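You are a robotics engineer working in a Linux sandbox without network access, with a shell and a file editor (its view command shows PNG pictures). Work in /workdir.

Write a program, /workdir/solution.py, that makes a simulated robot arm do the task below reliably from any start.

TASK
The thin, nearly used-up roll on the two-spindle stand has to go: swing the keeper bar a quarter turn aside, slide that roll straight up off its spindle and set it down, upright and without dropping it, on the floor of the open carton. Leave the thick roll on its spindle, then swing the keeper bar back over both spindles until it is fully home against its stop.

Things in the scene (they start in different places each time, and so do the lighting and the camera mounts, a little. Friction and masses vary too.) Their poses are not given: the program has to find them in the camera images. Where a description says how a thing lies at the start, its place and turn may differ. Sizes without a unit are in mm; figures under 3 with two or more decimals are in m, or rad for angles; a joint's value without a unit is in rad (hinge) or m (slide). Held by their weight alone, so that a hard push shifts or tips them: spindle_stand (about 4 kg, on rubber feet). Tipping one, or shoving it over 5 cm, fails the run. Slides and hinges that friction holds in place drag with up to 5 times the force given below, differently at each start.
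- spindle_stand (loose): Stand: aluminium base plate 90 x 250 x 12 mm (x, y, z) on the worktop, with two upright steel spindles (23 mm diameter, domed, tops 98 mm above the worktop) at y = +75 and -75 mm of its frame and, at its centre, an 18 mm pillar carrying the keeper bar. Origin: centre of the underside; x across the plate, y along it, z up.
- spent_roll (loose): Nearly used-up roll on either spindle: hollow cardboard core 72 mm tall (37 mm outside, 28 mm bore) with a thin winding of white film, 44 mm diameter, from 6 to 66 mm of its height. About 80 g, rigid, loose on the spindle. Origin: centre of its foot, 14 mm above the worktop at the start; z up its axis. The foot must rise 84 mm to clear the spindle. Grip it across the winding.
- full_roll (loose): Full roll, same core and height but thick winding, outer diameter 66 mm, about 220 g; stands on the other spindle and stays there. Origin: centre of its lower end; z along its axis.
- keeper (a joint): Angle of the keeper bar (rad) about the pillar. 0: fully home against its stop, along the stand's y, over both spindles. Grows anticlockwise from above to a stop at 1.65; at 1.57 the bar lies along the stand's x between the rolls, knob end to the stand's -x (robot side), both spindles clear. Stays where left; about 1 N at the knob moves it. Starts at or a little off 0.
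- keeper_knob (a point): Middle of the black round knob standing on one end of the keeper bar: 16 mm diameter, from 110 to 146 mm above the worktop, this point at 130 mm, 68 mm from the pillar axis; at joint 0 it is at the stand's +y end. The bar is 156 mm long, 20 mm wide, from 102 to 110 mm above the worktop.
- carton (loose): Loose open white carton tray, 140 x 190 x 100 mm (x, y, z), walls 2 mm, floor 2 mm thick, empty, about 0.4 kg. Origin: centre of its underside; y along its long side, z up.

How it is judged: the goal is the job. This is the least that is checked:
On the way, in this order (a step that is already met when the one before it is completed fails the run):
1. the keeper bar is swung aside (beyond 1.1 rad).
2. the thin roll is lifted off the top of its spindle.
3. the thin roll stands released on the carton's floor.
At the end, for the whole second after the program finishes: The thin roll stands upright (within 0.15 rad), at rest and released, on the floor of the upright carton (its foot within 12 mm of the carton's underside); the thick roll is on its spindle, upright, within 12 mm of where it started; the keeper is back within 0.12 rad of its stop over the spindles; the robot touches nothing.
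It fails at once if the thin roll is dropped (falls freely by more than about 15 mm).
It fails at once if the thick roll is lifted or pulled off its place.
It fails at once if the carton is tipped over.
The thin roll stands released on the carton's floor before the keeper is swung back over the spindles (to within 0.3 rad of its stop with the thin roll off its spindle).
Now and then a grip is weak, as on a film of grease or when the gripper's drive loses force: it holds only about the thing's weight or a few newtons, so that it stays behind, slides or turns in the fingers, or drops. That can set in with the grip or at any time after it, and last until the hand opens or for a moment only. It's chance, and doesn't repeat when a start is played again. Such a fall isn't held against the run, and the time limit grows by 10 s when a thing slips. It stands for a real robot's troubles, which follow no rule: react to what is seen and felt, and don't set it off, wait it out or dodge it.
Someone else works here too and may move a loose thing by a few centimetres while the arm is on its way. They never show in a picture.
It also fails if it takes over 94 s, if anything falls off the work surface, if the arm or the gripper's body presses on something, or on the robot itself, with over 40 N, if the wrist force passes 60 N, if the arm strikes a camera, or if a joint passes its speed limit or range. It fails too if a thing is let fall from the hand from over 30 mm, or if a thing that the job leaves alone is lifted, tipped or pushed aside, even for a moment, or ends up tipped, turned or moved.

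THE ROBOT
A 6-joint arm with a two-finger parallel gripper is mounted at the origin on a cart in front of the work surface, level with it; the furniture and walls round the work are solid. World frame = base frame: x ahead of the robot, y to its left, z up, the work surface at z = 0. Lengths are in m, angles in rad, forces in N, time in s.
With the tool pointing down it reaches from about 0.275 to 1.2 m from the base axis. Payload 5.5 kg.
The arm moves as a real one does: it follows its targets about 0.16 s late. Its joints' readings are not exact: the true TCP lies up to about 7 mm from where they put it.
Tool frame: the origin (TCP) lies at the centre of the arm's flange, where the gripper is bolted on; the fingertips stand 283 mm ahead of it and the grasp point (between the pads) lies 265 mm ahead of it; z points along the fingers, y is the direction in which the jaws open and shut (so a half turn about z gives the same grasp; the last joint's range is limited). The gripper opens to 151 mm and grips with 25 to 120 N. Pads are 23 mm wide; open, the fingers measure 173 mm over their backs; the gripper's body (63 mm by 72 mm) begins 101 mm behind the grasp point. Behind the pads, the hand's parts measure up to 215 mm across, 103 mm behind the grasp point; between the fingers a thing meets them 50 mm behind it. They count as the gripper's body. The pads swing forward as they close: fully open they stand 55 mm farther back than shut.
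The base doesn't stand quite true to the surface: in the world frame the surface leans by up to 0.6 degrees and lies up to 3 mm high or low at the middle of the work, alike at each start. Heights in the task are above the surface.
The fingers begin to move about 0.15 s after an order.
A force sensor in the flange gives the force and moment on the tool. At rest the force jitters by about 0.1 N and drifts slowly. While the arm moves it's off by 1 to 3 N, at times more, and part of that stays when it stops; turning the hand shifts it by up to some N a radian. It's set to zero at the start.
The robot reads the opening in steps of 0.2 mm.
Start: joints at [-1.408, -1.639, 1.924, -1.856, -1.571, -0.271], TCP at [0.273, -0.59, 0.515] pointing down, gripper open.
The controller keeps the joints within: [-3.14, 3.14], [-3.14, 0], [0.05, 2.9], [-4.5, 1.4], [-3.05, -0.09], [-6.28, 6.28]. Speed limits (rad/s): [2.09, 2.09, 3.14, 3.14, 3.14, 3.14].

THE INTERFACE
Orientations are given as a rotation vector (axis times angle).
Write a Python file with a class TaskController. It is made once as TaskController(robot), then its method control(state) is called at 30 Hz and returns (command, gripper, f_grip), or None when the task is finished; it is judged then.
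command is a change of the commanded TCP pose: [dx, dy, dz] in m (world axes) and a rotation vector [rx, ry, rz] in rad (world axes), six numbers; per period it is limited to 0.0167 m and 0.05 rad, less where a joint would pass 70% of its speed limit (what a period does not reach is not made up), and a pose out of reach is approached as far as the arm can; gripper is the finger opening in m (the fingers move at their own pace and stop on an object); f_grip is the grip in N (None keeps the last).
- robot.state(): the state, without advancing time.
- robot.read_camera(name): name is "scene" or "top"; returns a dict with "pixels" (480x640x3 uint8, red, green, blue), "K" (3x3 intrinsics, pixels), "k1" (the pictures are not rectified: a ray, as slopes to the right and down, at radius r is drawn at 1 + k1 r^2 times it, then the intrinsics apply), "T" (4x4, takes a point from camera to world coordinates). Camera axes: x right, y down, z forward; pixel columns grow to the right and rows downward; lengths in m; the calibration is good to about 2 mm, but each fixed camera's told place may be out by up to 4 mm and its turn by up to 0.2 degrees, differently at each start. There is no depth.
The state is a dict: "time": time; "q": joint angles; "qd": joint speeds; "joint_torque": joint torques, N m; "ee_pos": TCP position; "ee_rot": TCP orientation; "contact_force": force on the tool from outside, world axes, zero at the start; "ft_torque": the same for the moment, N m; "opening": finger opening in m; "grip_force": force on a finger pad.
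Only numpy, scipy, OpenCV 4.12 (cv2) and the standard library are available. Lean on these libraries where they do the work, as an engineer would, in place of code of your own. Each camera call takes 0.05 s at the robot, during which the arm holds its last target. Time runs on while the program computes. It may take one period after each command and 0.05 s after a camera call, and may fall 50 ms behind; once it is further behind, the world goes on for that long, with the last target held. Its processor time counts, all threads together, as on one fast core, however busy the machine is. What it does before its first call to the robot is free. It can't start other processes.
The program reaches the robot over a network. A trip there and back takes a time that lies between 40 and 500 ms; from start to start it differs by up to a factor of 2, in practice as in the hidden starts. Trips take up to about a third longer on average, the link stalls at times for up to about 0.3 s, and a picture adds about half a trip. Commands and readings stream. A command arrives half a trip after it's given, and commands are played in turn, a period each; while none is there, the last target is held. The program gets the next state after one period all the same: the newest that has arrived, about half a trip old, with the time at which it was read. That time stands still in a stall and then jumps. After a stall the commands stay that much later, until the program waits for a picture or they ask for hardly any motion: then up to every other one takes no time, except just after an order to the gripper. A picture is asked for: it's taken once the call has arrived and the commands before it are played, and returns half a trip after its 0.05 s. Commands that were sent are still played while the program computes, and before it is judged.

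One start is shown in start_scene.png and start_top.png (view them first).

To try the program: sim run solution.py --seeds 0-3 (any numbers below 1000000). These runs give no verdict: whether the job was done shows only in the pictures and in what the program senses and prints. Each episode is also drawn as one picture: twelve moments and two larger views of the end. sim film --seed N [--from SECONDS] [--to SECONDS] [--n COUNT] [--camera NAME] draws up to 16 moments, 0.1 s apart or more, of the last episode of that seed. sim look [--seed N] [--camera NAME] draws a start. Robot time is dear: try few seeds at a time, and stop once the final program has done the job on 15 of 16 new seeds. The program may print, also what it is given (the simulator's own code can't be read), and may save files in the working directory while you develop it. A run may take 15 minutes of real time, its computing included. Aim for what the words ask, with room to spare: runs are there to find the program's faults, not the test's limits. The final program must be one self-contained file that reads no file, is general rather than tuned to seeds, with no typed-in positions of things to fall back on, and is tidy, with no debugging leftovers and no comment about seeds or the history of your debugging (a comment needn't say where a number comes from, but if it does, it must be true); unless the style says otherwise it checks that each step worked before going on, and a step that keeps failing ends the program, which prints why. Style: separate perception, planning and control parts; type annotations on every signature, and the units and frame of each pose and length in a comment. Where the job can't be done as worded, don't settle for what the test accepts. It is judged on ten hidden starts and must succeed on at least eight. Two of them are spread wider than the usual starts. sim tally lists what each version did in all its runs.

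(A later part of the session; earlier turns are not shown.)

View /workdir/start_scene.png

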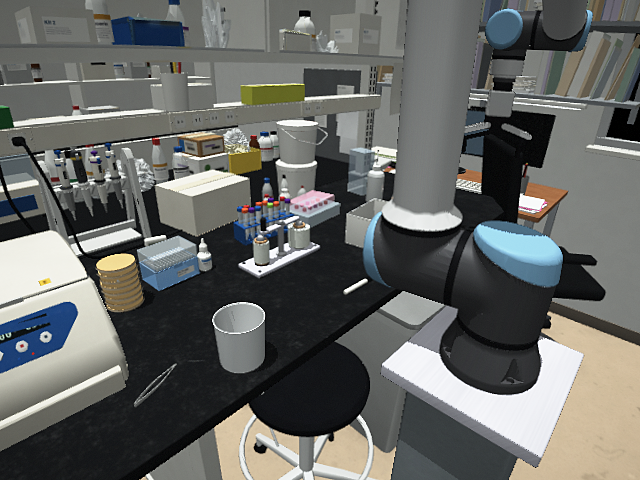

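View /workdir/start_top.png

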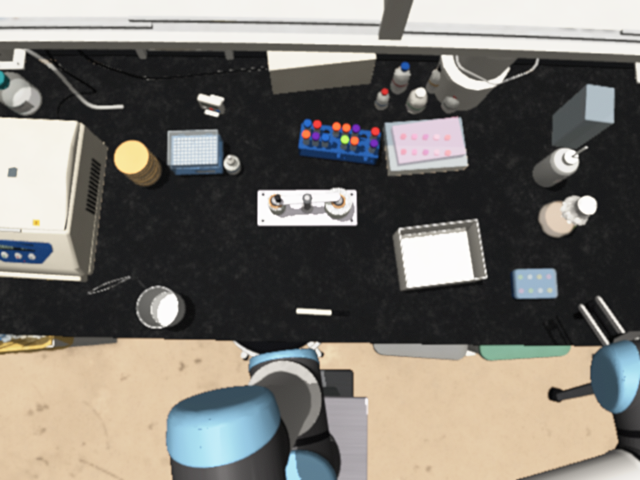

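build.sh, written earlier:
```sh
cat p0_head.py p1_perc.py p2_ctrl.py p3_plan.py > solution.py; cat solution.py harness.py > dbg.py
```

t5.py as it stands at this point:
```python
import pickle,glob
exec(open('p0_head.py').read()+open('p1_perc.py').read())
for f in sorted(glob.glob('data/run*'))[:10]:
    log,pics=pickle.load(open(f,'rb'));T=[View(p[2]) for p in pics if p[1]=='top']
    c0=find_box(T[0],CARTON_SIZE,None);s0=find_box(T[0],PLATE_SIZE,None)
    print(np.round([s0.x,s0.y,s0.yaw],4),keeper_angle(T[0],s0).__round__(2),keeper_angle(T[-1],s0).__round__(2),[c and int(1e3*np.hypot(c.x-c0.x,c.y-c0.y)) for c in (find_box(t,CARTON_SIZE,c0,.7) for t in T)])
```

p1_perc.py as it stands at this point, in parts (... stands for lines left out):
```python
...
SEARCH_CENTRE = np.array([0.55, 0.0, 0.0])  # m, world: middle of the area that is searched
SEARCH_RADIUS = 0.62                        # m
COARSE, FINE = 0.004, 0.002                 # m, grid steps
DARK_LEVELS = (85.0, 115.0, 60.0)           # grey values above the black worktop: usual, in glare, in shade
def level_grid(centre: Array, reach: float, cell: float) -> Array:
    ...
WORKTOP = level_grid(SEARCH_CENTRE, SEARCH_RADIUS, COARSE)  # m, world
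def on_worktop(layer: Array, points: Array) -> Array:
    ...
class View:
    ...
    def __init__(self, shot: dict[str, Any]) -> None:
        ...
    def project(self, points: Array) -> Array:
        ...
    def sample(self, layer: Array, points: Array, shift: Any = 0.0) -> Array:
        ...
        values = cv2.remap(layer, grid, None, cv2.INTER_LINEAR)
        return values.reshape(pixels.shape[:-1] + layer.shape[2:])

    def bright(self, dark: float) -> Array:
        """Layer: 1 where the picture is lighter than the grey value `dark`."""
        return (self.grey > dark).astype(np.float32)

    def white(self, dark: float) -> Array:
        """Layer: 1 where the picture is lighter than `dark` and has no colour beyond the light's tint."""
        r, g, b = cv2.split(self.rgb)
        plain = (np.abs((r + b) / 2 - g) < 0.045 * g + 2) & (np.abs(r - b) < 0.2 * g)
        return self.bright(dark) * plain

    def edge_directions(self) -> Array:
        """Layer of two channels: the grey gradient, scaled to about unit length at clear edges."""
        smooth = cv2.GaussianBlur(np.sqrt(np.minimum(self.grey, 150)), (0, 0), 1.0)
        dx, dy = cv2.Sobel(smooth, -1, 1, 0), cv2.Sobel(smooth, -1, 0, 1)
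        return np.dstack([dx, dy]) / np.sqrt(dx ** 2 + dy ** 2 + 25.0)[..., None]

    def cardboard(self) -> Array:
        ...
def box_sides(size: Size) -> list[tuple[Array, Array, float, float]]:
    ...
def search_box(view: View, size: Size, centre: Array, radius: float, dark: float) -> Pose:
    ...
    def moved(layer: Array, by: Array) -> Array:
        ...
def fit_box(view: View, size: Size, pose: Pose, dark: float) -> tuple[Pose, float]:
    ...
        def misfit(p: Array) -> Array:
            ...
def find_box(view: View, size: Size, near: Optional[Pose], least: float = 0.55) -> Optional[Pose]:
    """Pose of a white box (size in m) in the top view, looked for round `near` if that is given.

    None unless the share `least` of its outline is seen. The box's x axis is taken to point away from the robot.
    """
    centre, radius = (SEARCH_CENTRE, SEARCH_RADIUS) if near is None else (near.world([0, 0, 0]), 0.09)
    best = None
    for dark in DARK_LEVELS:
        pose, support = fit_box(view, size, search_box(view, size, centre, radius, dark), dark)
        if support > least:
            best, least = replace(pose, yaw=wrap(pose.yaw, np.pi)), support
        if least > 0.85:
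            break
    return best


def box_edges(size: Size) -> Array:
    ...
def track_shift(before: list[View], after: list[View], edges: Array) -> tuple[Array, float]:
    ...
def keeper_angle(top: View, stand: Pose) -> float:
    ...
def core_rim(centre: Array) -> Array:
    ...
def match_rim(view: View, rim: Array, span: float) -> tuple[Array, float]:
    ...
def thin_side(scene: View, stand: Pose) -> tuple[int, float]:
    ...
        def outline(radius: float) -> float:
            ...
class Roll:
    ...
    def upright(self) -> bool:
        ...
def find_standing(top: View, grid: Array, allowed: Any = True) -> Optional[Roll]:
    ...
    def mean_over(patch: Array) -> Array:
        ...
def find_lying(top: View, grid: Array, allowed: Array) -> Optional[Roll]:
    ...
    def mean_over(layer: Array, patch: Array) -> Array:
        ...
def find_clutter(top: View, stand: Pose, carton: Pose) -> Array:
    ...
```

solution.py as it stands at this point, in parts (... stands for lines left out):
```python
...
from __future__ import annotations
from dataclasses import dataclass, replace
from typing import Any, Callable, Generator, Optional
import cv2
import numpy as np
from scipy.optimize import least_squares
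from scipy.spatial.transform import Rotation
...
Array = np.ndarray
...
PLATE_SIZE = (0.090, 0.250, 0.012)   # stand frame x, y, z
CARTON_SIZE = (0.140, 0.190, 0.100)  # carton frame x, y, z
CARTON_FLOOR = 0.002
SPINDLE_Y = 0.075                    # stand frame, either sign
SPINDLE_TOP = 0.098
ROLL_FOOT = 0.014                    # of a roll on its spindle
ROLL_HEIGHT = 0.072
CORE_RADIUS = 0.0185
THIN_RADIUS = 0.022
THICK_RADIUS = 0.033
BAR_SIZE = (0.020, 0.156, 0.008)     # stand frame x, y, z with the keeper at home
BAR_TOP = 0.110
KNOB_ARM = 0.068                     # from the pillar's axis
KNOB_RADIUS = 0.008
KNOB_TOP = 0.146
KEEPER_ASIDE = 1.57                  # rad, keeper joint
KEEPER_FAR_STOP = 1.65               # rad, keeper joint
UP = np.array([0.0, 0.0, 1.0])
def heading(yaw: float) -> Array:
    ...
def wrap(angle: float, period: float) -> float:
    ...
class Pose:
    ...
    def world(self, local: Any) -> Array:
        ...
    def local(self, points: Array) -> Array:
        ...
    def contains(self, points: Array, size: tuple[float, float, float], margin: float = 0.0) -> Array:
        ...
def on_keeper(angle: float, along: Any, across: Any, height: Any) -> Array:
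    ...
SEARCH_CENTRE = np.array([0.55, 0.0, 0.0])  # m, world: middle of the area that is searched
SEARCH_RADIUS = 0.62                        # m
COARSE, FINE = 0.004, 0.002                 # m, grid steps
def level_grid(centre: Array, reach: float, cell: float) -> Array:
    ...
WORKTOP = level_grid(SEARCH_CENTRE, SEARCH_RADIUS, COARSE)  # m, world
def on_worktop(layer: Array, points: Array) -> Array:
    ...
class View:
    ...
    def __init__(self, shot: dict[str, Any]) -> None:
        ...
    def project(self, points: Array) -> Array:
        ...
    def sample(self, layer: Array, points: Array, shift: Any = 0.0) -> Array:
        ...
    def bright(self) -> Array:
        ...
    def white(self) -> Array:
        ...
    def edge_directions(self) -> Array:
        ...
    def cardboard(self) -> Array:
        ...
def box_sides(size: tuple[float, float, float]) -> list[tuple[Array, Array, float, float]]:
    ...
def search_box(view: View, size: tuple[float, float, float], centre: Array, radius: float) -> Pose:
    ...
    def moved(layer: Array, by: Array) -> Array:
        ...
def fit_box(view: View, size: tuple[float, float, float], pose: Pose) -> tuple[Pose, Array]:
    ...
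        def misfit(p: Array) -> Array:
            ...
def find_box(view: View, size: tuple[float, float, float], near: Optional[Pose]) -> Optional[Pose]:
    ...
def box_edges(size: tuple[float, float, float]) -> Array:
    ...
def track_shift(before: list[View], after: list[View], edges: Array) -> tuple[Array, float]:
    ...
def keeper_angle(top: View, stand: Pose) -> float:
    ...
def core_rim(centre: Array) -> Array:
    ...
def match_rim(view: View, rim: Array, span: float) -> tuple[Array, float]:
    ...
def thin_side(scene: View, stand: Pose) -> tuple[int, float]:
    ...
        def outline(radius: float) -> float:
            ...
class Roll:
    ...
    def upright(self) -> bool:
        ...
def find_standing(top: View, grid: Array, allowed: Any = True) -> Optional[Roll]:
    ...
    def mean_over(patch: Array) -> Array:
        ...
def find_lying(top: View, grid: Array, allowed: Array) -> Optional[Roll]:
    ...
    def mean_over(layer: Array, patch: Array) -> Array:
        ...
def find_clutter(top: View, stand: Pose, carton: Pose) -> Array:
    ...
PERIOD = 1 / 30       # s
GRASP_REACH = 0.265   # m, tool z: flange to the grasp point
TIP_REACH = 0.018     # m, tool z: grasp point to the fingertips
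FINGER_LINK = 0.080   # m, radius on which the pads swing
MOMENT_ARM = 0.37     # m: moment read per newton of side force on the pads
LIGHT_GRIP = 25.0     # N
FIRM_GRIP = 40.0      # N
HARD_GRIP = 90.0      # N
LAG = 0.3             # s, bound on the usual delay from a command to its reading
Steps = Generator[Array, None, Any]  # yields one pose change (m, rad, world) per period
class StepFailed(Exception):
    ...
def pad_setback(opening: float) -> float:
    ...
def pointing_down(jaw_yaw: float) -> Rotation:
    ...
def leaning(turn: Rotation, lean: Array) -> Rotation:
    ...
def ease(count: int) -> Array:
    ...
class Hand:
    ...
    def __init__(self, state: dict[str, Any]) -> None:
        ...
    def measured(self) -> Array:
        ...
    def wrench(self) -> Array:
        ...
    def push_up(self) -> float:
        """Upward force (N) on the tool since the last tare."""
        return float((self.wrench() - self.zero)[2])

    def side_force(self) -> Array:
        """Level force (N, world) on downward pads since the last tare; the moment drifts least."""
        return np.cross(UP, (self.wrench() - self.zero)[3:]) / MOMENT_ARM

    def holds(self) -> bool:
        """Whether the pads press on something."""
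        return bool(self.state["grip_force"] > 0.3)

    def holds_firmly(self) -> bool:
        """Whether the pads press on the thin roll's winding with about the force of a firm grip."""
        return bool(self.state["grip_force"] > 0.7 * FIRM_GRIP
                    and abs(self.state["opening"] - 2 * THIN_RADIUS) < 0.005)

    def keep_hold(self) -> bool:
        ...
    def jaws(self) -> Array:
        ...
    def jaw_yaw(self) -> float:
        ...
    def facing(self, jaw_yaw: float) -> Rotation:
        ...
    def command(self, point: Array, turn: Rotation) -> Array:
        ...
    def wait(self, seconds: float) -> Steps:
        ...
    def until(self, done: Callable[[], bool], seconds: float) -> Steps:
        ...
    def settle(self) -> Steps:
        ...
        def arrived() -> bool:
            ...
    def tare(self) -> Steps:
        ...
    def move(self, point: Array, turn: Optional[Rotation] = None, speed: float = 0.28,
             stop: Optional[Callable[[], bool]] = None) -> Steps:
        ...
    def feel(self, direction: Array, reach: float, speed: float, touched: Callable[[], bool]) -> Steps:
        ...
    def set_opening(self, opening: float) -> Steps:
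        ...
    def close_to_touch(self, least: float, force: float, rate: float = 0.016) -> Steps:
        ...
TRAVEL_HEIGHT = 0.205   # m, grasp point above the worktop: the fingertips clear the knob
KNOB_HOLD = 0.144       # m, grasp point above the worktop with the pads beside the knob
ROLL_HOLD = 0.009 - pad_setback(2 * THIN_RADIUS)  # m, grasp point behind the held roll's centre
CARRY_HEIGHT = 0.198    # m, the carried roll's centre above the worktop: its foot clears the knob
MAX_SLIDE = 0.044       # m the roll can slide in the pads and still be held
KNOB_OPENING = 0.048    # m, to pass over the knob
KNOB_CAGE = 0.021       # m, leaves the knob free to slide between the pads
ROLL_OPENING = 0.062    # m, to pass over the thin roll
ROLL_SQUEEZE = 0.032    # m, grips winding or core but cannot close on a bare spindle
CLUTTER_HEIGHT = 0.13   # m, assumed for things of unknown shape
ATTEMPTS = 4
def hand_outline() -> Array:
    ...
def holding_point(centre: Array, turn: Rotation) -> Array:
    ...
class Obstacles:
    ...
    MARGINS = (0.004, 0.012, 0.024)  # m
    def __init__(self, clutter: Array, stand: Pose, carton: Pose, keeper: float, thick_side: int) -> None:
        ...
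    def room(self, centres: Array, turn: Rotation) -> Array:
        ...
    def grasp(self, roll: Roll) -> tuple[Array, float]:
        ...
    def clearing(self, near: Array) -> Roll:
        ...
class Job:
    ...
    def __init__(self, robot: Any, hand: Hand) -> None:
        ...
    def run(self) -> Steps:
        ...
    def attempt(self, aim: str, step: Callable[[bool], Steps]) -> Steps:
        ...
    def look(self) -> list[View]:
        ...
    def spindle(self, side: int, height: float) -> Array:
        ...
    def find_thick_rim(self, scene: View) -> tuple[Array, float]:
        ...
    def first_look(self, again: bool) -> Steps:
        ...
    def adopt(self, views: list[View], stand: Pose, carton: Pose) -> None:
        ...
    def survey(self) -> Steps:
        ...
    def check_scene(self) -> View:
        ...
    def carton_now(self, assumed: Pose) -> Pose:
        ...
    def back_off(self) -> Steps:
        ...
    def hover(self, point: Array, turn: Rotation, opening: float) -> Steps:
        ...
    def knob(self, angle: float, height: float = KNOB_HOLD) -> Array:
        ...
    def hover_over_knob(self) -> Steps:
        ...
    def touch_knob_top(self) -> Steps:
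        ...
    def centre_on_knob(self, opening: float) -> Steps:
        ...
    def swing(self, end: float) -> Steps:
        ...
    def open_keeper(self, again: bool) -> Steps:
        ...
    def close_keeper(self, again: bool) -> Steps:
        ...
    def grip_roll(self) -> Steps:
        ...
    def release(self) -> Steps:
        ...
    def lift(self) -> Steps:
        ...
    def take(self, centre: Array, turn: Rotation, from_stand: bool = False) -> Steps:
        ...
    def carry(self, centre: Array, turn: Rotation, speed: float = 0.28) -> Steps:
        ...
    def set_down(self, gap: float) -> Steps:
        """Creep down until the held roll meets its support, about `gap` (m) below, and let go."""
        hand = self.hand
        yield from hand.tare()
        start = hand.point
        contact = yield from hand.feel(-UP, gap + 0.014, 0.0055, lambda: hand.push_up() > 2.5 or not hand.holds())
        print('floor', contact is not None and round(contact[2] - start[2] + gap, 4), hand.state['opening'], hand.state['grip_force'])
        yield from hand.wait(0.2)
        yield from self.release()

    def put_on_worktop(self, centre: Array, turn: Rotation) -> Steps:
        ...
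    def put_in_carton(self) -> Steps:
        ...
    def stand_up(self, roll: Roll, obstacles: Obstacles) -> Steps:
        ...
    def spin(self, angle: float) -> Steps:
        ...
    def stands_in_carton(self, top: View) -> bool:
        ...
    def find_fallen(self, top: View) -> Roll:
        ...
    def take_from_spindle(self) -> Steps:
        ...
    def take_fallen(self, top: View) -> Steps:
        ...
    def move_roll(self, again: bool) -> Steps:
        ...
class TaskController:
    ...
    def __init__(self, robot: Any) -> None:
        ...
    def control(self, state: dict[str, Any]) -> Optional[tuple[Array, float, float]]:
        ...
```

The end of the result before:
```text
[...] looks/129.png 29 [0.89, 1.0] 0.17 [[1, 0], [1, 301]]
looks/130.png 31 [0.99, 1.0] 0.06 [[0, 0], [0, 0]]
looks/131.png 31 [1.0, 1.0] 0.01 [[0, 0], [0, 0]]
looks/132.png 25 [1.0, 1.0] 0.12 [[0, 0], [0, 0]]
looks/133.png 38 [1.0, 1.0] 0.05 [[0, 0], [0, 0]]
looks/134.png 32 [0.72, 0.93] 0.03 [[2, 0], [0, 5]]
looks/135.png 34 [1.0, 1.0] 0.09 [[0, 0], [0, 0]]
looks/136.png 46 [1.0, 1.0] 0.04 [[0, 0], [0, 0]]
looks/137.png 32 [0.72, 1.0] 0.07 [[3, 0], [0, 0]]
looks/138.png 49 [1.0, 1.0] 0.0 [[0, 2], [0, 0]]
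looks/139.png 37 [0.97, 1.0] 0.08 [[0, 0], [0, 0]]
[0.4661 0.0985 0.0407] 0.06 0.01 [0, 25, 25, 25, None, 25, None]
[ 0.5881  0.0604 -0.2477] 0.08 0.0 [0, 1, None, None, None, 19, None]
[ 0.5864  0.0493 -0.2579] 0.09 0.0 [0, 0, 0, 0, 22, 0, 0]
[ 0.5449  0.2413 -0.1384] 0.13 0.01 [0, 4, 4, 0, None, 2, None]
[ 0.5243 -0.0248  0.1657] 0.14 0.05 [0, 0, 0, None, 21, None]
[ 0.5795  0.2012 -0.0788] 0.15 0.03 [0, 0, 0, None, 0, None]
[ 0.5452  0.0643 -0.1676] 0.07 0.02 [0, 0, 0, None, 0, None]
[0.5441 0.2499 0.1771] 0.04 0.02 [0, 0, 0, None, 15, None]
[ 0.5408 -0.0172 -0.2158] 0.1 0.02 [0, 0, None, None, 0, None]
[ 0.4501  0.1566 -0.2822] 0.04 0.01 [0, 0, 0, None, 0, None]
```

```bash
cd /workdir; cat > t6.py <<'E'
import pickle,glob
exec(open('p0_head.py').read()+open('p1_perc.py').read())
d=pickle.load(open(sorted(glob.glob('data/cap*'))[0],'rb'))['top'][0]
for f in sorted(glob.glob('looks/*')):
    px=cv2.imread(f)[:,:,::-1];out=[]
    c=find_box(View({**d,'pixels':px}),CARTON_SIZE,None)
    for g in (1,1.35):
        v=View({**d,'pixels':np.clip(px*g,0,255).astype(np.uint8)})
        p,su=fit_box(v,CARTON_SIZE,search_box(v,CARTON_SIZE,np.array([.75,-.3,0]),.06,85),85)
        for q in (c,p):
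            P=q.world(level_grid(np.zeros(3),1,.05)*[.06,.085,0]+UP*.05)
            r,gg,b=cv2.split(v.sample(v.rgb,P))
            out+=[round(float(v.sample(v.white(60),P).mean()),2),round(float(((r+b)/2-gg>8).mean()),2)]
        out+=[round(su,2),'|']
    print(f,*out)
E
python3 -c "
import runpy;runpy.run_path('t6.py',run_name='__main__')"
```

```text
looks/100.png 1.0 0.0 0.74 0.72 0.49 | 1.0 0.0 0.96 0.05 0.5 |
looks/101.png 1.0 0.0 0.26 0.53 0.52 | 1.0 0.0 0.93 0.06 0.5 |
looks/102.png 1.0 0.0 0.37 0.61 0.49 | 1.0 0.0 0.97 0.05 0.5 |
looks/103.png 1.0 0.0 0.35 0.58 0.48 | 1.0 0.0 0.94 0.07 0.5 |
looks/104.png 1.0 0.0 0.65 0.78 0.59 | 1.0 0.0 0.99 0.02 0.7 |
looks/105.png 1.0 0.0 0.35 0.58 0.49 | 1.0 0.0 0.94 0.07 0.49 |
looks/106.png 1.0 0.0 0.45 0.61 0.54 | 1.0 0.0 0.97 0.03 0.69 |
looks/107.png 1.0 0.0 0.34 0.6 0.48 | 1.0 0.0 0.93 0.09 0.5 |
looks/108.png 1.0 0.0 0.57 0.58 0.49 | 1.0 0.0 0.96 0.05 0.55 |
looks/109.png 1.0 0.0 0.39 0.59 0.49 | 1.0 0.0 0.96 0.06 0.52 |
looks/110.png 1.0 0.0 0.54 0.74 0.5 | 1.0 0.0 0.96 0.03 0.54 |
looks/111.png 0.98 0.0 0.8 0.79 0.72 | 0.98 0.0 0.98 0.02 0.72 |
looks/112.png 1.0 0.0 0.81 0.68 0.5 | 1.0 0.0 0.96 0.03 0.5 |
looks/113.png 1.0 0.0 0.34 0.59 0.49 | 1.0 0.0 0.92 0.09 0.5 |
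looks/114.png 1.0 0.0 0.34 0.61 0.49 | 1.0 0.0 0.92 0.07 0.51 |
looks/115.png 1.0 0.0 0.34 0.61 0.48 | 1.0 0.0 0.94 0.08 0.5 |
looks/116.png 1.0 0.0 0.35 0.62 0.56 | 1.0 0.0 0.95 0.1 0.68 |
looks/117.png 1.0 0.0 0.72 0.78 0.5 | 1.0 0.0 0.97 0.03 0.5 |
looks/118.png 1.0 0.0 0.34 0.59 0.48 | 1.0 0.0 0.93 0.07 0.5 |
looks/119.png 1.0 0.0 0.46 0.57 0.49 | 1.0 0.0 0.95 0.04 0.5 |
looks/120.png 1.0 0.0 0.35 0.6 0.49 | 1.0 0.0 0.94 0.07 0.51 |
looks/121.png 1.0 0.0 0.35 0.6 0.44 | 1.0 0.0 0.95 0.05 0.5 |
looks/122.png 1.0 0.0 0.43 0.58 0.49 | 1.0 0.0 0.96 0.06 0.57 |
looks/123.png 1.0 0.0 0.4 0.59 0.49 | 1.0 0.0 0.95 0.05 0.57 |
looks/124.png 1.0 0.0 0.53 0.76 0.5 | 1.0 0.0 0.96 0.03 0.5 |
looks/125.png 1.0 0.0 0.57 0.58 0.49 | 1.0 0.0 0.96 0.06 0.51 |
looks/126.png 1.0 0.0 0.81 0.69 0.55 | 1.0 0.0 0.97 0.03 0.7 |
looks/127.png 1.0 0.0 0.53 0.62 0.56 | 1.0 0.0 0.98 0.03 0.7 |
looks/128.png 1.0 0.0 0.38 0.6 0.54 | 1.0 0.0 0.97 0.05 0.66 |
looks/129.png 1.0 0.0 0.58 0.6 0.53 | 1.0 0.0 0.97 0.04 0.56 |
looks/130.png 1.0 0.0 0.36 0.59 0.49 | 1.0 0.0 0.94 0.07 0.5 |
looks/131.png 1.0 0.0 0.35 0.58 0.49 | 1.0 0.0 0.93 0.07 0.5 |
looks/132.png 1.0 0.0 0.84 0.2 0.51 | 1.0 0.0 0.97 0.02 0.51 |
looks/133.png 1.0 0.0 0.36 0.6 0.48 | 1.0 0.0 0.94 0.1 0.5 |
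looks/134.png 0.94 0.0 0.82 0.64 0.49 | 0.93 0.0 0.98 0.03 0.69 |
looks/135.png 0.62 0.0 0.34 0.77 0.5 | 0.67 0.0 0.95 0.04 0.5 |
looks/136.png 1.0 0.0 0.34 0.59 0.48 | 1.0 0.0 0.93 0.08 0.5 |
looks/137.png 1.0 0.0 0.36 0.6 0.49 | 1.0 0.0 0.94 0.06 0.55 |
looks/138.png 1.0 0.0 0.35 0.59 0.48 | 1.0 0.0 0.95 0.09 0.5 |
looks/139.png 1.0 0.0 0.38 0.59 0.48 | 1.0 0.0 0.96 0.04 0.5 |
```

```bash
cd /workdir; python3 - <<'E'
s=open('p1_perc.py').read()
a=s.index("    def white(self"); b=s.index("    def edge_directions")
s=s[:a]+'''    def coloured(self) -> Array:
        """Layer: 1 where the picture has more colour than the light's warm or cool tint gives to white."""
        r, g, b = cv2.split(self.rgb)
        pink = (r + b) / 2 - g
        return ((pink > 5) | (pink < -0.07 * g - 2) | (np.abs(r - b) > 0.35 * g + 5)).astype(np.float32)

    def white(self, dark: float) -> Array:
        """Layer: 1 where the picture is lighter than the grey value `dark` and not coloured."""
        return self.bright(dark) * (1 - self.coloured())

'''+s[b:]
s=s.replace('''        if support > least:
''','''        inside = pose.world(level_grid(UP, 0.4, 0.025) * size / [1, 1, 2])
        if support > least and view.sample(view.coloured(), inside).mean() < 0.22:
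''')
open('p1_perc.py','w').write(s)
E
cat > t6.py <<'E'
import pickle,glob
exec(open('p0_head.py').read()+open('p1_perc.py').read())
d=pickle.load(open(sorted(glob.glob('data/cap*'))[0],'rb'))['top'][0]
R=[]
for f in sorted(glob.glob('looks/*')):
    px=cv2.imread(f)[:,:,::-1];v=View({**d,'pixels':px})
    c=find_box(v,CARTON_SIZE,None);s=find_box(v,PLATE_SIZE,None)
    p,su=fit_box(v,CARTON_SIZE,search_box(v,CARTON_SIZE,np.array([.75,-.3,0]),.04,85),85)
    R.append([v.sample(v.coloured(),q.world(level_grid(UP,.4,.025)*z/[1,1,2])).mean() for q,z in ((s,PLATE_SIZE),(c,CARTON_SIZE),(p,CARTON_SIZE))]+[c.x,c.y,s.x,s.y])
R=np.array(R);print(R.min(0).round(2),R.max(0).round(2));print(np.sort(R[:,0])[-5:],np.sort(R[:,2])[:5])
E
python3 -c "
import runpy;runpy.run_path('t6.py',run_name='__main__')"; python3 -c "
import runpy;runpy.run_path('t3.py',run_name='__main__')" | paste -s | sed 's/data/\ndata/g' | tail -6 | cut -c1-330
```

```text
[ 0.03  0.    0.54  0.41 -0.49  0.43 -0.01] [ 0.07  0.    0.71  0.57 -0.21  0.63  0.27]
[0.05457451 0.05575195 0.05662448 0.05861707 0.0747577 ] [0.54272306 0.60174632 0.61240333 0.63040024 0.63298106]
data/run_21388670.pkl	standing 0.47	lying 0.033	   [0.472 0.23  0.036] None 0.72	standing 0.86	lying 0.074	   [ 0.566 -0.358  0.036] (array([ 0.528, -0.358,  0.022]), array([-0.98,  0.21,  0.  ])) 0.71	
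data/run_21517921.pkl	standing 0.34	lying 0.045	   [ 0.568 -0.024  0.036] None 0.71	standing 0.2	lying 0.205	   None (array([ 0.608, -0.292,  0.022]), array([-0.81,  0.59,  0.  ])) 0.72	
data/run_21518815.pkl	standing 0.23	lying 0.052	   None None 0.71	standing 0.7	lying 0.051	   [ 0.502 -0.064  0.036] None 0.71	
data/run_21583879.pkl	standing 0.37	lying 0.035	   [ 0.534 -0.01   0.036] None 0.71	standing 0.17	lying 0.124	   None (array([ 0.448, -0.322,  0.022]), array([0.41, 0.91, 0.  ])) 0.72	
data/run_21589255.pkl	standing 0.2	lying 0.03	   None None 0.72	standing 0.26	lying 0.046	   None None 0.72	
data/run_21998214.pkl	standing 0.23	lying 0.052	   None None 0.74	standing 0.61	lying 0.132	   [ 0.478 -0.236  0.036] (array([ 0.458, -0.282,  0.022]), array([0.5 , 0.87, 0.  ])) 0.75
```

```bash
cd /workdir; sed -i "/^ *print('/d" p1_perc.py p3_plan.py; sed -i '/^        start = hand.point$/d; s/        contact = yield from hand.feel(-UP, gap + 0.014/        yield from hand.feel(-UP, gap + 0.014/' p3_plan.py; sh build.sh; sed -n '/^# Planning/,$p' solution.py; awk 'length>120' solution.py
```

```text
# Planning
# ----------------------------------------------------------------------------
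TRAVEL_HEIGHT = 0.205   # m, grasp point above the worktop: the fingertips clear the knob
KNOB_HOLD = 0.144       # m, grasp point above the worktop with the pads beside the knob
ROLL_HOLD = 0.009 - pad_setback(2 * THIN_RADIUS)  # m, grasp point behind the held roll's centre
CARRY_HEIGHT = 0.198    # m, the carried roll's centre above the worktop: its foot clears the knob
MAX_SLIDE = 0.044       # m the roll can slide in the pads and still be held
SHORT_CREEP = 0.010     # m, covers the doubt in a support's height alone
LATE = 62.0             # s
KNOB_OPENING = 0.048    # m, to pass over the knob
KNOB_CAGE = 0.021       # m, leaves the knob free to slide between the pads
ROLL_OPENING = 0.062    # m, to pass over the thin roll
ROLL_SQUEEZE = 0.032    # m, grips winding or core but cannot close on a bare spindle
CLUTTER_HEIGHT = 0.13   # m, assumed for things of unknown shape
ATTEMPTS = 4


def hand_outline() -> Array:
    """Points (m, tool axes, from the grasp point) that fill the hand when open for the roll."""
    behind = np.r_[np.arange(-0.015, 0.11, 0.012), np.arange(0.12, 0.38, 0.03)]
    half = ROLL_OPENING / 2
    stations = [0.02, 0.04, 0.1, 0.2, 0.26]  # pads, knuckles, body, body's end, wrist
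    widths = np.interp(behind, stations, [half + 0.011, half + 0.032, 0.04, 0.04, 0.06])
    depths = np.interp(behind, stations, [0.012, 0.017, 0.032, 0.035, 0.06])
    return np.array([[x, y, -z] for z, width, depth in zip(behind, widths, depths)
                     for x in (-depth, 0.0, depth) for y in np.linspace(-width, width, 13)])


def holding_point(centre: Array, turn: Rotation) -> Array:
    """Grasp point (m, world) for a roll with this centre (m, world) and this tool orientation."""
    return centre - turn.apply(UP) * ROLL_HOLD


class Obstacles:
    """Height map (m) of the worktop, to plan grasps of a roll that has fallen."""

    MARGINS = (0.004, 0.012, 0.024)  # m

    def __init__(self, clutter: Array, stand: Pose, carton: Pose, keeper: float, thick_side: int) -> None:
        heights = clutter.astype(np.float32) * CLUTTER_HEIGHT
        heights[carton.contains(WORKTOP, CARTON_SIZE) & ~carton.contains(WORKTOP, CARTON_SIZE, -0.005)] = CARTON_SIZE[2]
        heights[stand.contains(WORKTOP, PLATE_SIZE)] = PLATE_SIZE[2]
        local = stand.local(WORKTOP)
        for side, radius in ((thick_side, THICK_RADIUS), (-thick_side, CORE_RADIUS)):
            heights[np.linalg.norm(local - [0.0, side * SPINDLE_Y, 0.0], axis=2) < radius] = SPINDLE_TOP
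        heights[replace(stand, yaw=stand.yaw + keeper).contains(WORKTOP, BAR_SIZE)] = KNOB_TOP
        self.carton, self.outline = carton, hand_outline()
        self.grown = [cv2.dilate(heights, cv2.getStructuringElement(cv2.MORPH_ELLIPSE, (2 * round(m / COARSE) + 1,) * 2))
                      for m in self.MARGINS]

    def room(self, centres: Array, turn: Rotation) -> Array:
        """How many of `MARGINS` the hand keeps when it takes rolls at these centres (..., 3; m, world)."""
        points = holding_point(centres, turn)[..., None, :] + turn.apply(self.outline)
        return sum((points[..., 2] > on_worktop(heights, points)).all(-1).astype(int) for heights in self.grown)

    def grasp(self, roll: Roll) -> tuple[Array, float]:
        """The point on the roll's axis (m, world) and the jaw yaw (rad) with the most room from above."""
        if roll.upright:
            options = [(roll.centre, yaw) for yaw in np.radians(np.arange(0, 180, 15))]
        else:
            across = np.arctan2(roll.axis[1], roll.axis[0]) + np.pi / 2
            options = [(roll.centre + roll.axis * along, across) for along in (0.0, 0.01, -0.01, 0.02, -0.02)]
        room = [self.room(point, pointing_down(yaw)) for point, yaw in options]
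        if max(room) == 0:
            raise StepFailed("there is no room for the hand round the fallen roll")
        return options[int(np.argmax(room))]

    def clearing(self, near: Array) -> Roll:
        """A place near a point (m, world) to lay the roll so that the hand can lean over its top end."""
        spots = level_grid(np.r_[near[:2], THIN_RADIUS], 0.24, 0.02).reshape(-1, 3)
        reach = np.hypot(spots[:, 0], spots[:, 1])
        spots = spots[(reach > 0.4) & (reach < 0.7) & ~self.carton.contains(spots, CARTON_SIZE)]
        best, choice = 0.0, None
        for yaw in np.radians(np.arange(0, 360, 20)):
            lean, turn = heading(yaw), pointing_down(yaw + np.pi / 2)
            # Leaning across the line from the base keeps the wrist clear of the arm and of the shelves.
            fit = spots[np.abs(spots @ lean) < 0.4 * np.linalg.norm(spots, axis=1)]
            if len(fit):
                room = np.min([self.room(fit - lean * ROLL_HEIGHT / 2, turn), self.room(fit, turn),
                               self.room(fit, leaning(turn, lean))], 0)
                worth = room - np.linalg.norm(fit - near, axis=1)
                if worth.max() > best:
                    best, choice = worth.max(), Roll(fit[worth.argmax()], lean)
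        if choice is None:
            raise StepFailed("there is no free place to stand the roll up")
        return choice


class Job:
    """The task as a sequence of checked steps.

    The poses of things are kept as the top camera sees them. `bias`, measured by touching
    the knob, turns them into points as the arm's joints read them.
    """

    stand: Pose
    carton: Pose
    keeper: float            # rad
    side: int                # sign of the stand's y that holds the thin roll
    thick_rim: tuple[Array, float]  # the thick roll's core in the scene view: shift (pixels), match
    carton_views: list[View]  # the pictures that go with `carton`
    clutter: Array           # map over `WORKTOP`

    def __init__(self, robot: Any, hand: Hand) -> None:
        self.robot, self.hand = robot, hand
        self.lookout = hand.point.copy()  # m, world: at its start the hand hides nothing
        self.bias = np.zeros(3)           # m, world
        self.parted = np.zeros(3)         # m, world: where the hand last had the roll

    def run(self) -> Steps:
        """The whole job."""
        yield from self.attempt("find the stand and the carton", self.first_look)
        yield from self.attempt("swing the keeper aside", self.open_keeper)
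        yield from self.attempt("stand the thin roll in the carton", self.move_roll)
        yield from self.attempt("swing the keeper home", self.close_keeper)

    def attempt(self, aim: str, step: Callable[[bool], Steps]) -> Steps:
        """Run a step until it works; the step is told whether it has failed before."""
        for count in range(ATTEMPTS):
            try:
                return (yield from step(count > 0))
            except StepFailed as failure:
                print(f"{self.hand.state['time']:.1f} s, trying to {aim}: {failure}")
        yield from self.back_off()
        raise StepFailed(f"could not {aim} in {ATTEMPTS} attempts")

    # -- looking ---------------------------------------------------------------

    def look(self) -> list[View]:
        """New top and scene views."""
        return [View(self.robot.read_camera(name)) for name in ("top", "scene")]

    def spindle(self, side: int, height: float) -> Array:
        """Point (m, world) on a spindle's axis at a height (m) above the worktop."""
        return self.stand.world([0.0, side * SPINDLE_Y, height])

    def find_thick_rim(self, scene: View) -> tuple[Array, float]:
        """Pixel shift and match (0 to 1) of the thick roll's core in a scene view."""
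        return match_rim(scene, core_rim(self.spindle(-self.side, ROLL_FOOT + ROLL_HEIGHT)), 8)

    def first_look(self, again: bool) -> Steps:
        """Find everything from scratch."""
        yield from self.hand.wait(0.3 if again else 0.0)
        top, scene = views = self.look()
        stand, carton = find_box(top, PLATE_SIZE, None), find_box(top, CARTON_SIZE, None)
        if stand is None or carton is None:
            raise StepFailed("the stand is not in sight" if stand is None else "the carton is not in sight")
        self.side, margin = thin_side(scene, stand)
        if margin < 30:
            raise StepFailed("the two rolls cannot be told apart")
        self.adopt(views, stand, carton)
        self.clutter = find_clutter(top, stand, carton)
        self.parted = self.spindle(self.side, 0.0)

    def adopt(self, views: list[View], stand: Pose, carton: Pose) -> None:
        """Take these poses, found in unobstructed views, as the state of the scene."""
        self.stand, self.carton, self.carton_views = stand, carton, views
        self.keeper = float(np.clip(keeper_angle(views[0], stand), 0.0, KEEPER_FAR_STOP))
        self.thick_rim = self.find_thick_rim(views[1])

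    def survey(self) -> Steps:
        """Move out of the cameras' way and measure the scene again; returns the top view."""
        yield from self.back_off()
        yield from self.hand.move(self.lookout, self.hand.facing(self.hand.jaw_yaw()))
        yield from self.hand.settle()
        views = self.look()
        stand = find_box(views[0], PLATE_SIZE, self.stand)
        carton = find_box(views[0], CARTON_SIZE, self.carton)
        if stand is None or carton is None:
            raise StepFailed("the stand or the carton is no longer in sight")
        self.adopt(views, stand, carton)
        return views[0]

    def check_scene(self) -> View:
        """With the hand over the stand: fail if that has moved, follow the carton; returns the top view."""
        top, scene = views = self.look()
        shift, share = self.find_thick_rim(scene)
        if share < 0.35 * self.thick_rim[1] or (share > 0.3 and np.linalg.norm(shift - self.thick_rim[0]) > 2.1):
            raise StepFailed("the stand has moved")
        carton = find_box(top, CARTON_SIZE, self.carton, least=0.7)
        if carton is not None:
            self.carton, self.carton_views = carton, views
        return top

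    def carton_now(self, assumed: Pose) -> Pose:
        """The carton's pose, from what the arm above it leaves visible; `assumed` if that is too little."""
        edges = self.carton.world(box_edges(CARTON_SIZE))
        shift, share = track_shift(self.carton_views, self.look(), edges)
        if share < 0.3:
            return assumed
        return replace(self.carton, x=self.carton.x + shift[0], y=self.carton.y + shift[1])

    # -- travelling ------------------------------------------------------------

    def back_off(self) -> Steps:
        """Rise straight to the travel height."""
        hand = self.hand
        rise = TRAVEL_HEIGHT + self.bias[2] - hand.point[2]
        if rise > 0.001:
            yield from hand.move(hand.point + UP * rise, speed=0.15)

    def hover(self, point: Array, turn: Rotation, opening: float) -> Steps:
        """Bring the empty hand to rest over a seen point (m, world), open by `opening` (m)."""
        hand = self.hand
        yield from self.back_off()
        hand.opening = opening
        yield from hand.move(np.r_[point[:2], TRAVEL_HEIGHT] + self.bias, turn)
        yield from hand.settle()
        yield from hand.set_opening(opening)

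    # -- the keeper ------------------------------------------------------------

    def knob(self, angle: float, height: float = KNOB_HOLD) -> Array:
        """Seen point (m, world) on the knob's axis at a keeper angle (rad) and a height (m)."""
        return self.stand.world(on_keeper(angle, KNOB_ARM, 0.0, height))

    def hover_over_knob(self) -> Steps:
        """Bring the open hand over the knob, the jaws along its way."""
        yield from self.hover(self.knob(self.keeper), self.hand.facing(self.stand.yaw + self.keeper), KNOB_OPENING)

    def touch_knob_top(self) -> Steps:
        """Measure the height bias with the shut fingertips."""
        hand = self.hand
        yield from hand.move(self.knob(self.keeper, KNOB_TOP + TIP_REACH + 0.020) + self.bias * [1, 1, 0])
        yield from hand.tare()
        contact = yield from hand.feel(-UP, 0.032, 0.010, lambda: hand.push_up() > 3 or hand.holds())
        if contact is None:
            raise StepFailed("no knob under the fingertips")
        self.bias[2] = contact[2] - TIP_REACH - KNOB_TOP
        yield from hand.move(contact + UP * 0.006)

    def centre_on_knob(self, opening: float) -> Steps:
        """Measure the bias along the jaws by closing on the knob, then open to `opening` (m) round it."""
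        hand = self.hand
        yield from hand.tare()
        touch = yield from hand.close_to_touch(0.012, 0.4)
        if touch is None:
            yield from hand.set_opening(KNOB_OPENING)
            raise StepFailed("no knob between the fingers")
        gap, towards = touch
        self.bias += towards * max(gap / 2 - KNOB_RADIUS, 0.0)
        hand.opening = max(gap, opening)
        yield from hand.move(self.knob(self.keeper) + self.bias)
        yield from hand.set_opening(opening)

    def swing(self, end: float) -> Steps:
        """Lead the caged knob to the keeper angle `end` (rad); the jaws turn with it."""
        hand, start, jaw_yaw = self.hand, self.keeper, self.hand.jaw_yaw()
        for share in ease(int((0.4 + abs(end - start) / 0.75) / PERIOD)):
            if np.linalg.norm(hand.side_force()) > 15:
                yield hand.command(hand.measured(), Rotation.from_rotvec(hand.state["ee_rot"]))
                yield from hand.set_opening(KNOB_OPENING)
                raise StepFailed("the keeper resists")
            self.keeper = start + share * (end - start)
            yield hand.command(self.knob(self.keeper) + self.bias, pointing_down(jaw_yaw + self.keeper - start))
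        yield from hand.settle()

    def open_keeper(self, again: bool) -> Steps:
        """Find the knob by touch and swing the keeper a quarter turn aside."""
        hand = self.hand
        if again:
            yield from self.survey()
        yield from self.hover(self.knob(self.keeper), hand.facing(self.stand.yaw + self.keeper + np.pi / 2), 0.0)
        self.check_scene()
        yield from self.touch_knob_top()
        yield from hand.set_opening(KNOB_OPENING)
        yield from hand.move(self.knob(self.keeper) + self.bias)
        yield from self.centre_on_knob(0.042)
        yield from hand.move(hand.point, hand.facing(self.stand.yaw + self.keeper))
        yield from self.centre_on_knob(KNOB_CAGE)
        slack = (KNOB_CAGE / 2 - KNOB_RADIUS) / KNOB_ARM  # rad the knob trails the hand
        yield from self.swing(KEEPER_ASIDE + slack)
        self.keeper = KEEPER_ASIDE
        yield from hand.move(self.knob(self.keeper) + self.bias)
        yield from hand.tare()
        touch = yield from hand.close_to_touch(0.012, 0.4)
        yield from hand.set_opening(0.034)
        if touch is None:
            raise StepFailed("the knob did not come along")

    def close_keeper(self, again: bool) -> Steps:
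        """Swing the keeper back, press it lightly to its stop and check that from above."""
        hand = self.hand
        if again:
            yield from self.survey()
        yield from self.hover_over_knob()
        if again:
            self.check_scene()
        yield from hand.move(self.knob(self.keeper) + self.bias, speed=0.1)
        yield from hand.tare()
        yield from hand.close_to_touch(KNOB_CAGE, 8.0, rate=0.03)
        yield from self.swing(0.06)
        home = heading(self.stand.yaw)
        stop = yield from hand.feel(home, 0.017, 0.004, lambda: -hand.side_force() @ home > 7.0)
        yield from hand.set_opening(0.034)
        yield from self.back_off()
        yield from hand.move(self.carton.world(UP * TRAVEL_HEIGHT) + self.bias)
        yield from hand.settle()
        top = self.look()[0]
        stand = find_box(top, PLATE_SIZE, self.stand)
        angle = None if stand is None else keeper_angle(top, stand)
        if (stop is None and angle is None) or (angle is not None and angle > (0.04 if stop is None else 0.09)):
            raise StepFailed("the keeper is not at its stop")

    # -- the roll --------------------------------------------------------------

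    def grip_roll(self) -> Steps:
        """With the open pads either side of the roll: centre on it by touch and grip."""
        hand = self.hand
        yield from hand.tare()
        touch = yield from hand.close_to_touch(2 * THIN_RADIUS - 0.004, 2.0, rate=0.02)
        if touch is None:
            yield from hand.set_opening(ROLL_OPENING)
            raise StepFailed("no roll between the fingers")
        gap, towards = touch
        if gap > 2 * THIN_RADIUS + 0.001:
            yield from hand.move(hand.point + towards * (gap / 2 - THIN_RADIUS + 0.0015))
        hand.opening, hand.grip = ROLL_SQUEEZE, FIRM_GRIP
        yield from hand.wait(0.5)
        yield from hand.until(hand.holds_firmly, 0.5)

    def release(self) -> Steps:
        """Open the fingers clear of the roll."""
        self.hand.grip = LIGHT_GRIP
        yield from self.hand.set_opening(ROLL_OPENING)

    def lift(self) -> Steps:
        """Raise the gripped roll straight to the carrying height; returns whether it is up.

        If the grip weakens on the way, the roll is put back where it stood.
        """
        hand, seat = self.hand, self.hand.point
        top = np.r_[seat[:2], CARRY_HEIGHT + ROLL_HOLD + self.bias[2]]
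        self.parted = seat - self.bias
        for _ in range(ATTEMPTS):
            yield from hand.move(top, speed=0.1, stop=lambda: not hand.holds_firmly())
            if hand.holds_firmly():
                return True
            print(f"{hand.state['time']:.1f} s: the grip is weak")
            if (yield from hand.move(seat, speed=0.06, stop=lambda: hand.holds_firmly() or not hand.holds())):
                yield from hand.settle()
                return False
            if not hand.holds():
                raise StepFailed("the roll slipped out of the fingers")
        raise StepFailed("the grip keeps weakening")

    def take(self, centre: Array, turn: Rotation, from_stand: bool = False) -> Steps:
        """Grip the roll at a seen point on its axis (m, world) and lift it."""
        hand, seat = self.hand, holding_point(centre, turn)
        yield from self.hover(seat, turn, ROLL_OPENING)
        if from_stand:
            self.check_scene()
        yield from hand.move(seat + self.bias, speed=0.12)
        for _ in range(ATTEMPTS):
            yield from self.grip_roll()
            if (yield from self.lift()):
                return
            yield from self.release()
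        raise StepFailed("the grip does not hold")

    def carry(self, centre: Array, turn: Rotation, speed: float = 0.28) -> Steps:
        """Bring the held roll to a seen point (m, world); fail if it leaves the fingers."""
        hand = self.hand
        yield from hand.move(holding_point(centre, turn) + self.bias, turn, speed, stop=lambda: not hand.keep_hold())
        self.parted = hand.measured() - self.bias
        if not hand.holds():
            raise StepFailed("the roll slipped out of the fingers")

    def set_down(self, gap: float) -> Steps:
        """Creep down until the held roll meets its support, about `gap` (m) below, and let go."""
        hand = self.hand
        yield from hand.tare()
        yield from hand.feel(-UP, gap + 0.014, 0.0055, lambda: hand.push_up() > 2.5 or not hand.holds())
        yield from hand.wait(0.2)
        yield from self.release()

    def put_on_worktop(self, centre: Array, turn: Rotation) -> Steps:
        """Put the held roll down with the gripped point of its axis at a seen point (m, world)."""
        yield from self.carry(np.r_[centre[:2], CARRY_HEIGHT], turn)
        yield from self.carry(centre + UP * SHORT_CREEP, turn, speed=0.12)
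        yield from self.set_down(SHORT_CREEP)

    def put_in_carton(self) -> Steps:
        """Stand the held roll in the middle of the carton, the jaws along its long side."""
        hand = self.hand
        turn, above = hand.facing(self.carton.yaw + np.pi / 2), UP * CARRY_HEIGHT
        yield from self.carry(self.carton.world(above), turn)
        carton = self.carton_now(self.carton)
        yield from self.carry(carton.world(above), turn)
        # The roll may have slid unnoticed, so the whole range is crept through unless time is short.
        gap = SHORT_CREEP if hand.state["time"] > LATE and hand.grip == FIRM_GRIP else MAX_SLIDE
        inside = UP * (CARTON_FLOOR + ROLL_HEIGHT / 2 + gap)
        yield from self.carry(carton.world(inside), turn, speed=0.12)
        latest = self.carton_now(carton)
        if np.hypot(latest.x - carton.x, latest.y - carton.y) > 0.01:
            yield from self.carry(latest.world(inside), turn, speed=0.05)
        yield from self.set_down(gap)

    def stand_up(self, roll: Roll, obstacles: Obstacles) -> Steps:
        """Stand a lying roll on its foot; returns it as it then stands.

        It is laid in a clearing and gripped again with the hand leaning 45 degrees over its
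        top end. Half a turn about the hand's own axis then brings that end uppermost.
        """
        hand = self.hand
        point, jaw_yaw = obstacles.grasp(roll)
        laid = obstacles.clearing(roll.centre)
        turn = hand.facing(jaw_yaw)
        yield from self.take(point, turn)
        change = wrap(np.arctan2(laid.axis[1], laid.axis[0]) - np.arctan2(roll.axis[1], roll.axis[0]), 2 * np.pi)
        if abs(hand.state["q"][5] - change) > 5.0:
            change -= np.sign(change) * 2 * np.pi
        yield from self.spin(-change)
        yield from self.put_on_worktop(laid.centre + laid.axis * ((point - roll.centre) @ roll.axis), hand.turn)
        yield from self.take(laid.centre, leaning(hand.turn, laid.axis))
        yield from self.spin(-np.pi if hand.state["q"][5] > 0 else np.pi)
        standing = Roll(np.r_[laid.centre[:2], ROLL_HEIGHT / 2], UP)
        yield from self.put_on_worktop(standing.centre, hand.turn)
        return standing

    def spin(self, angle: float) -> Steps:
        """Turn the hand, with the roll, about tool z by an angle (rad)."""
        hand, first = self.hand, self.hand.turn
        for share in ease(int((0.3 + abs(angle) / 0.95) / PERIOD)):
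            if not hand.keep_hold():
                raise StepFailed("the roll slipped out of the fingers")
            yield hand.command(hand.point, first * Rotation.from_rotvec(UP * angle * share))

    def stands_in_carton(self, top: View) -> bool:
        """Whether the top view shows the roll upright within the carton's walls."""
        floor = level_grid(self.carton.world(UP * CARTON_FLOOR), 0.13, FINE)
        return find_standing(top, floor, self.carton.contains(floor, CARTON_SIZE, -0.012)) is not None

    def find_fallen(self, top: View) -> Roll:
        """The roll, standing or lying, round where the hand lost it."""
        grid = level_grid(self.parted * [1, 1, 0], 0.32, FINE)
        off_thick_roll = np.linalg.norm(grid - self.spindle(-self.side, 0.0), axis=2) > THICK_RADIUS + 0.015
        allowed = off_thick_roll & ~on_worktop(self.clutter, grid)
        roll = find_standing(top, grid, allowed) or find_lying(top, grid, allowed)
        if roll is None:
            raise StepFailed("the roll is not in sight")
        if not roll.upright and (roll.centre - self.parted) @ roll.axis < 0:
            roll = replace(roll, axis=-roll.axis)  # it landed on its foot and toppled away from there
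        support = (PLATE_SIZE[2] * self.stand.contains(roll.centre, PLATE_SIZE)
                   + CARTON_FLOOR * self.carton.contains(roll.centre, CARTON_SIZE))
        return replace(roll, centre=roll.centre + UP * support)

    def take_from_spindle(self) -> Steps:
        """Slide the roll off its spindle, the jaws across the stand."""
        centre = self.spindle(self.side, ROLL_FOOT + ROLL_HEIGHT / 2)
        yield from self.take(centre, self.hand.facing(self.stand.yaw), from_stand=True)

    def take_fallen(self, top: View) -> Steps:
        """Take up the fallen roll so that it hangs upright in the hand."""
        roll = self.find_fallen(top)
        obstacles = Obstacles(self.clutter, self.stand, self.carton, self.keeper, -self.side)
        if not roll.upright:
            roll = yield from self.stand_up(roll, obstacles)
        point, jaw_yaw = obstacles.grasp(roll)
        yield from self.take(point, self.hand.facing(jaw_yaw))

    def move_roll(self, again: bool) -> Steps:
        """Bring the thin roll from wherever it is to the carton and check that it stands there."""
        if not again:
            yield from self.take_from_spindle()
        elif self.hand.holds():
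            yield from self.back_off()
        else:
            yield from self.release()
            top = yield from self.survey()
            if self.stands_in_carton(top):
                return
            seat = level_grid(self.spindle(self.side, ROLL_FOOT), 0.05, FINE)
            if find_standing(top, seat, np.linalg.norm(seat - seat.mean((0, 1)), axis=2) < 0.008):
                yield from self.take_from_spindle()
            else:
                yield from self.take_fallen(top)
        yield from self.put_in_carton()
        yield from self.hover_over_knob()
        if not self.stands_in_carton(self.check_scene()):
            raise StepFailed("the roll is not seen standing in the carton")


class TaskController:
    """Runs the job, one period per call."""

    def __init__(self, robot: Any) -> None:
        self.hand = Hand(robot.state())
        self.steps = Job(robot, self.hand).run()

    def control(self, state: dict[str, Any]) -> Optional[tuple[Array, float, float]]:
        """Returns the TCP pose change (m, rad, world), opening (m) and grip (N), or None at the end."""
        self.hand.state = state
        try:
            command = next(self.steps)
        except StopIteration:
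            return None
        except StepFailed as failure:
            print(f"Stopped: {failure}")
            return None
        return command, self.hand.opening, self.hand.grip
        self.grown = [cv2.dilate(heights, cv2.getStructuringElement(cv2.MORPH_ELLIPSE, (2 * round(m / COARSE) + 1,) * 2))
```

```bash
cd /workdir; python3 - <<'E'
s=open('p2_ctrl.py').read()
s=s.replace('''    def holds(self) -> bool:
        """Whether the pads press on something."""
        return bool(self.state["grip_force"] > 0.3)
''','''    def pads_touch(self) -> bool:
        """Whether the pads press on something."""
        return bool(self.state["grip_force"] > 0.3)

    def holds(self) -> bool:
        """Whether the fingers are told to squeeze and something keeps them apart."""
        kept_apart = self.pads_touch() or self.state["opening"] > ROLL_SQUEEZE + 0.002
        return bool(self.opening == ROLL_SQUEEZE and kept_apart)
''')
s=s.replace("LAG = 0.3 ","ROLL_SQUEEZE = 0.030  # m, opening that grips winding or core but cannot close on a bare spindle\nLAG = 0.3 ")
open('p2_ctrl.py','w').write(s)
s=open('p3_plan.py').read()
s=s.replace("ROLL_SQUEEZE = 0.032    # m, grips winding or core but cannot close on a bare spindle\n","")
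s=s.replace("LATE = 62.0             # s\n","LATE = 62.0             # s, from when on time is short\n")
s=s.replace("hand.push_up() > 3 or hand.holds())","hand.push_up() > 3 or hand.pads_touch())")
s=s.replace("least=0.7","least=0.85")
s=s.replace('''        self.grown = [cv2.dilate(heights, cv2.getStructuringElement(cv2.MORPH_ELLIPSE, (2 * round(m / COARSE) + 1,) * 2))
                      for m in self.MARGINS]
''','''        discs = [cv2.getStructuringElement(cv2.MORPH_ELLIPSE, (2 * round(m / COARSE) + 1,) * 2) for m in self.MARGINS]
        self.grown = [cv2.dilate(heights, disc) for disc in discs]
''')
s=s.replace('''        stop = yield from hand.feel(home, 0.017, 0.004, lambda: -hand.side_force() @ home > 7.0)
''','''        press = np.clip(3.5 - hand.side_force() @ home, 6.0, 9.0)  # N, somewhat over the hinge's drag
        stop = yield from hand.feel(home, 0.017, 0.004, lambda: -hand.side_force() @ home > press)
''')
s=s.replace('''        angle = None if stand is None else keeper_angle(top, stand)
        if (stop is None and angle is None) or (angle is not None and angle > (0.04 if stop is None else 0.09)):
''','''        # Touch is the finer measure here; the picture only has to agree with it.
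        if stop is None or (stand is not None and keeper_angle(top, stand) > 0.11):
''').replace("hand.feel(home, 0.017,","hand.feel(home, 0.020,")
a=s.index("    def lift("); b=s.index("    def carry(")
s=s[:a]+'''    def put_back(self, seat: Array) -> Steps:
        """Return a weakly held roll to where it was gripped at the hand point `seat` (m, world), and let go."""
        hand = self.hand
        if hand.holds() and hand.point[2] > seat[2] + MAX_SLIDE:
            yield from hand.move(seat + UP * MAX_SLIDE, speed=0.1)
        if not hand.holds():
            raise StepFailed("the roll slipped out of the fingers")
        yield from self.set_down(hand.point[2] - seat[2])
        yield from hand.move(seat, speed=0.06)

    def take(self, centre: Array, turn: Rotation, from_stand: bool = False) -> Steps:
        """Grip the roll at a seen point on its axis (m, world) and lift it straight to the carrying height."""
        hand, self.parted = self.hand, centre
        yield from self.hover(holding_point(centre, turn), turn, ROLL_OPENING)
        if from_stand:
            self.check_scene()
        yield from hand.move(holding_point(centre, turn) + self.bias, speed=0.12)
        for _ in range(ATTEMPTS):
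            yield from self.grip_roll()
            seat = hand.point
            top = np.r_[seat[:2], CARRY_HEIGHT + ROLL_HOLD + self.bias[2]]
            if (yield from hand.move(top, speed=0.1, stop=lambda: not hand.holds_firmly())):
                return
            print(f"{hand.state['time']:.1f} s: the grip is weak, taking a new one")
            yield from self.put_back(seat)
        raise StepFailed("the grip does not hold")

'''+s[b:]
s=s.replace('''    def set_down(self, gap: float) -> Steps:
        """Creep down until the held roll meets its support, about `gap` (m) below, and let go."""''','''    def set_down(self, reach: float) -> Steps:
        """Creep down by `reach` (m) at most, until the held roll meets its support, and let go."""''').replace("hand.feel(-UP, gap + 0.014,","hand.feel(-UP, reach,")
s=s.replace("self.set_down(SHORT_CREEP)","self.set_down(SHORT_CREEP + OVERTRAVEL)").replace("self.set_down(gap)","self.set_down(gap + OVERTRAVEL)")
s=s.replace("LATE = 62.0 ","OVERTRAVEL = 0.014      # m, searched below the height at which a support is expected\nLATE = 62.0 ")
s=s.replace('''    stand: Pose
    carton: Pose
    keeper: float            # rad
    side: int                # sign''','''    stand: Pose
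    carton: Pose
    keeper: float                   # rad
    side: int                       # sign''').replace("list[View]  # the pictures","list[View]        # the pictures").replace("clutter: Array           #","clutter: Array                  #")
open('p3_plan.py','w').write(s)
E
cat > weak.py <<'E'

_TC2 = TaskController
class TaskController(_TC2):
    """test only: fakes a low pad reading once, mid-lift, until the hand opens"""
    k = 0
    def control(s, st):
        h = s.c.hand
        if s.k == 0 and h.holds() and h.point[2] > 0.16: s.k = 1; print('TEST WEAK', round(st['time'], 1))
        if s.k == 1:
            st = {**st, 'grip_force': st['grip_force'] * .4}
            if h.opening > .05: s.k = 2
        return super().control(st)
E
sh build.sh; python3 -m pyflakes solution.py 2>&1 | head; cat dbg.py weak.py > dbgweak.py; (cat dbg.py; echo "DIST=0.02"; cat drop.py) > dbgdrop.py; sim run dbgweak.py --seeds 12; sim run dbgdrop.py --seeds 7,13
```

```text
seed 12: ran (67.08 s, 0.9 s of it while the program computed)
  peaks (forces smoothed over 0.04 s; joint_speed as a share of its limit): {'wrist_N': 19.32, 'joint_speed': 0.58}
  printed:
    TEST WEAK 24.8
    24.8 s: the grip is weak, taking a new one
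    data/run_22776482.pkl
seed 12 drawn, picture: /workdir/pics/film_27_12.png
1 run
seed 7: ran (35.11 s, 3.34 s of it while the program computed)
  peaks (forces smoothed over 0.04 s; joint_speed as a share of its limit): {'wrist_N': 15.73, 'joint_speed': 0.56}
  printed:
    TEST DROP 27.7
    28.3 s, trying to stand the thin roll in the carton: the roll slipped out of the fingers
    30.3 s, trying to stand the thin roll in the carton: there is no room for the hand round the fallen roll
    31.5 s, trying to stand the thin roll in the carton: there is no room for the hand round the fallen roll
    32.7 s, trying to stand the thin roll in the carton: there is no room for the hand round the fallen roll
    Stopped: could not stand the thin roll in the carton in 4 attempts
    data/run_22854169.pkl
seed 13: ran (34.3 s, 2.17 s of it while the program computed)
  peaks (forces smoothed over 0.04 s; joint_speed as a share of its limit): {'wrist_N': 11.67, 'joint_speed': 0.49}; upsets: ['carton was moved 32 mm at 1.9 s']
  printed:
    TEST DROP 27.6
    28.4 s, trying to stand the thin roll in the carton: the roll slipped out of the fingers
    30.3 s, trying to stand the thin roll in the carton: there is no room for the hand round the fallen roll
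    31.1 s, trying to stand the thin roll in the carton: there is no room for the hand round the fallen roll
    32.1 s, trying to stand the thin roll in the carton: there is no room for the hand round the fallen roll
    Stopped: could not stand the thin roll in the carton in 4 attempts
    data/run_22848101.pkl
seed 7 drawn, picture: /workdir/pics/film_29_7.png
seed 13 drawn, picture: /workdir/pics/film_29_13.png
2 run
```

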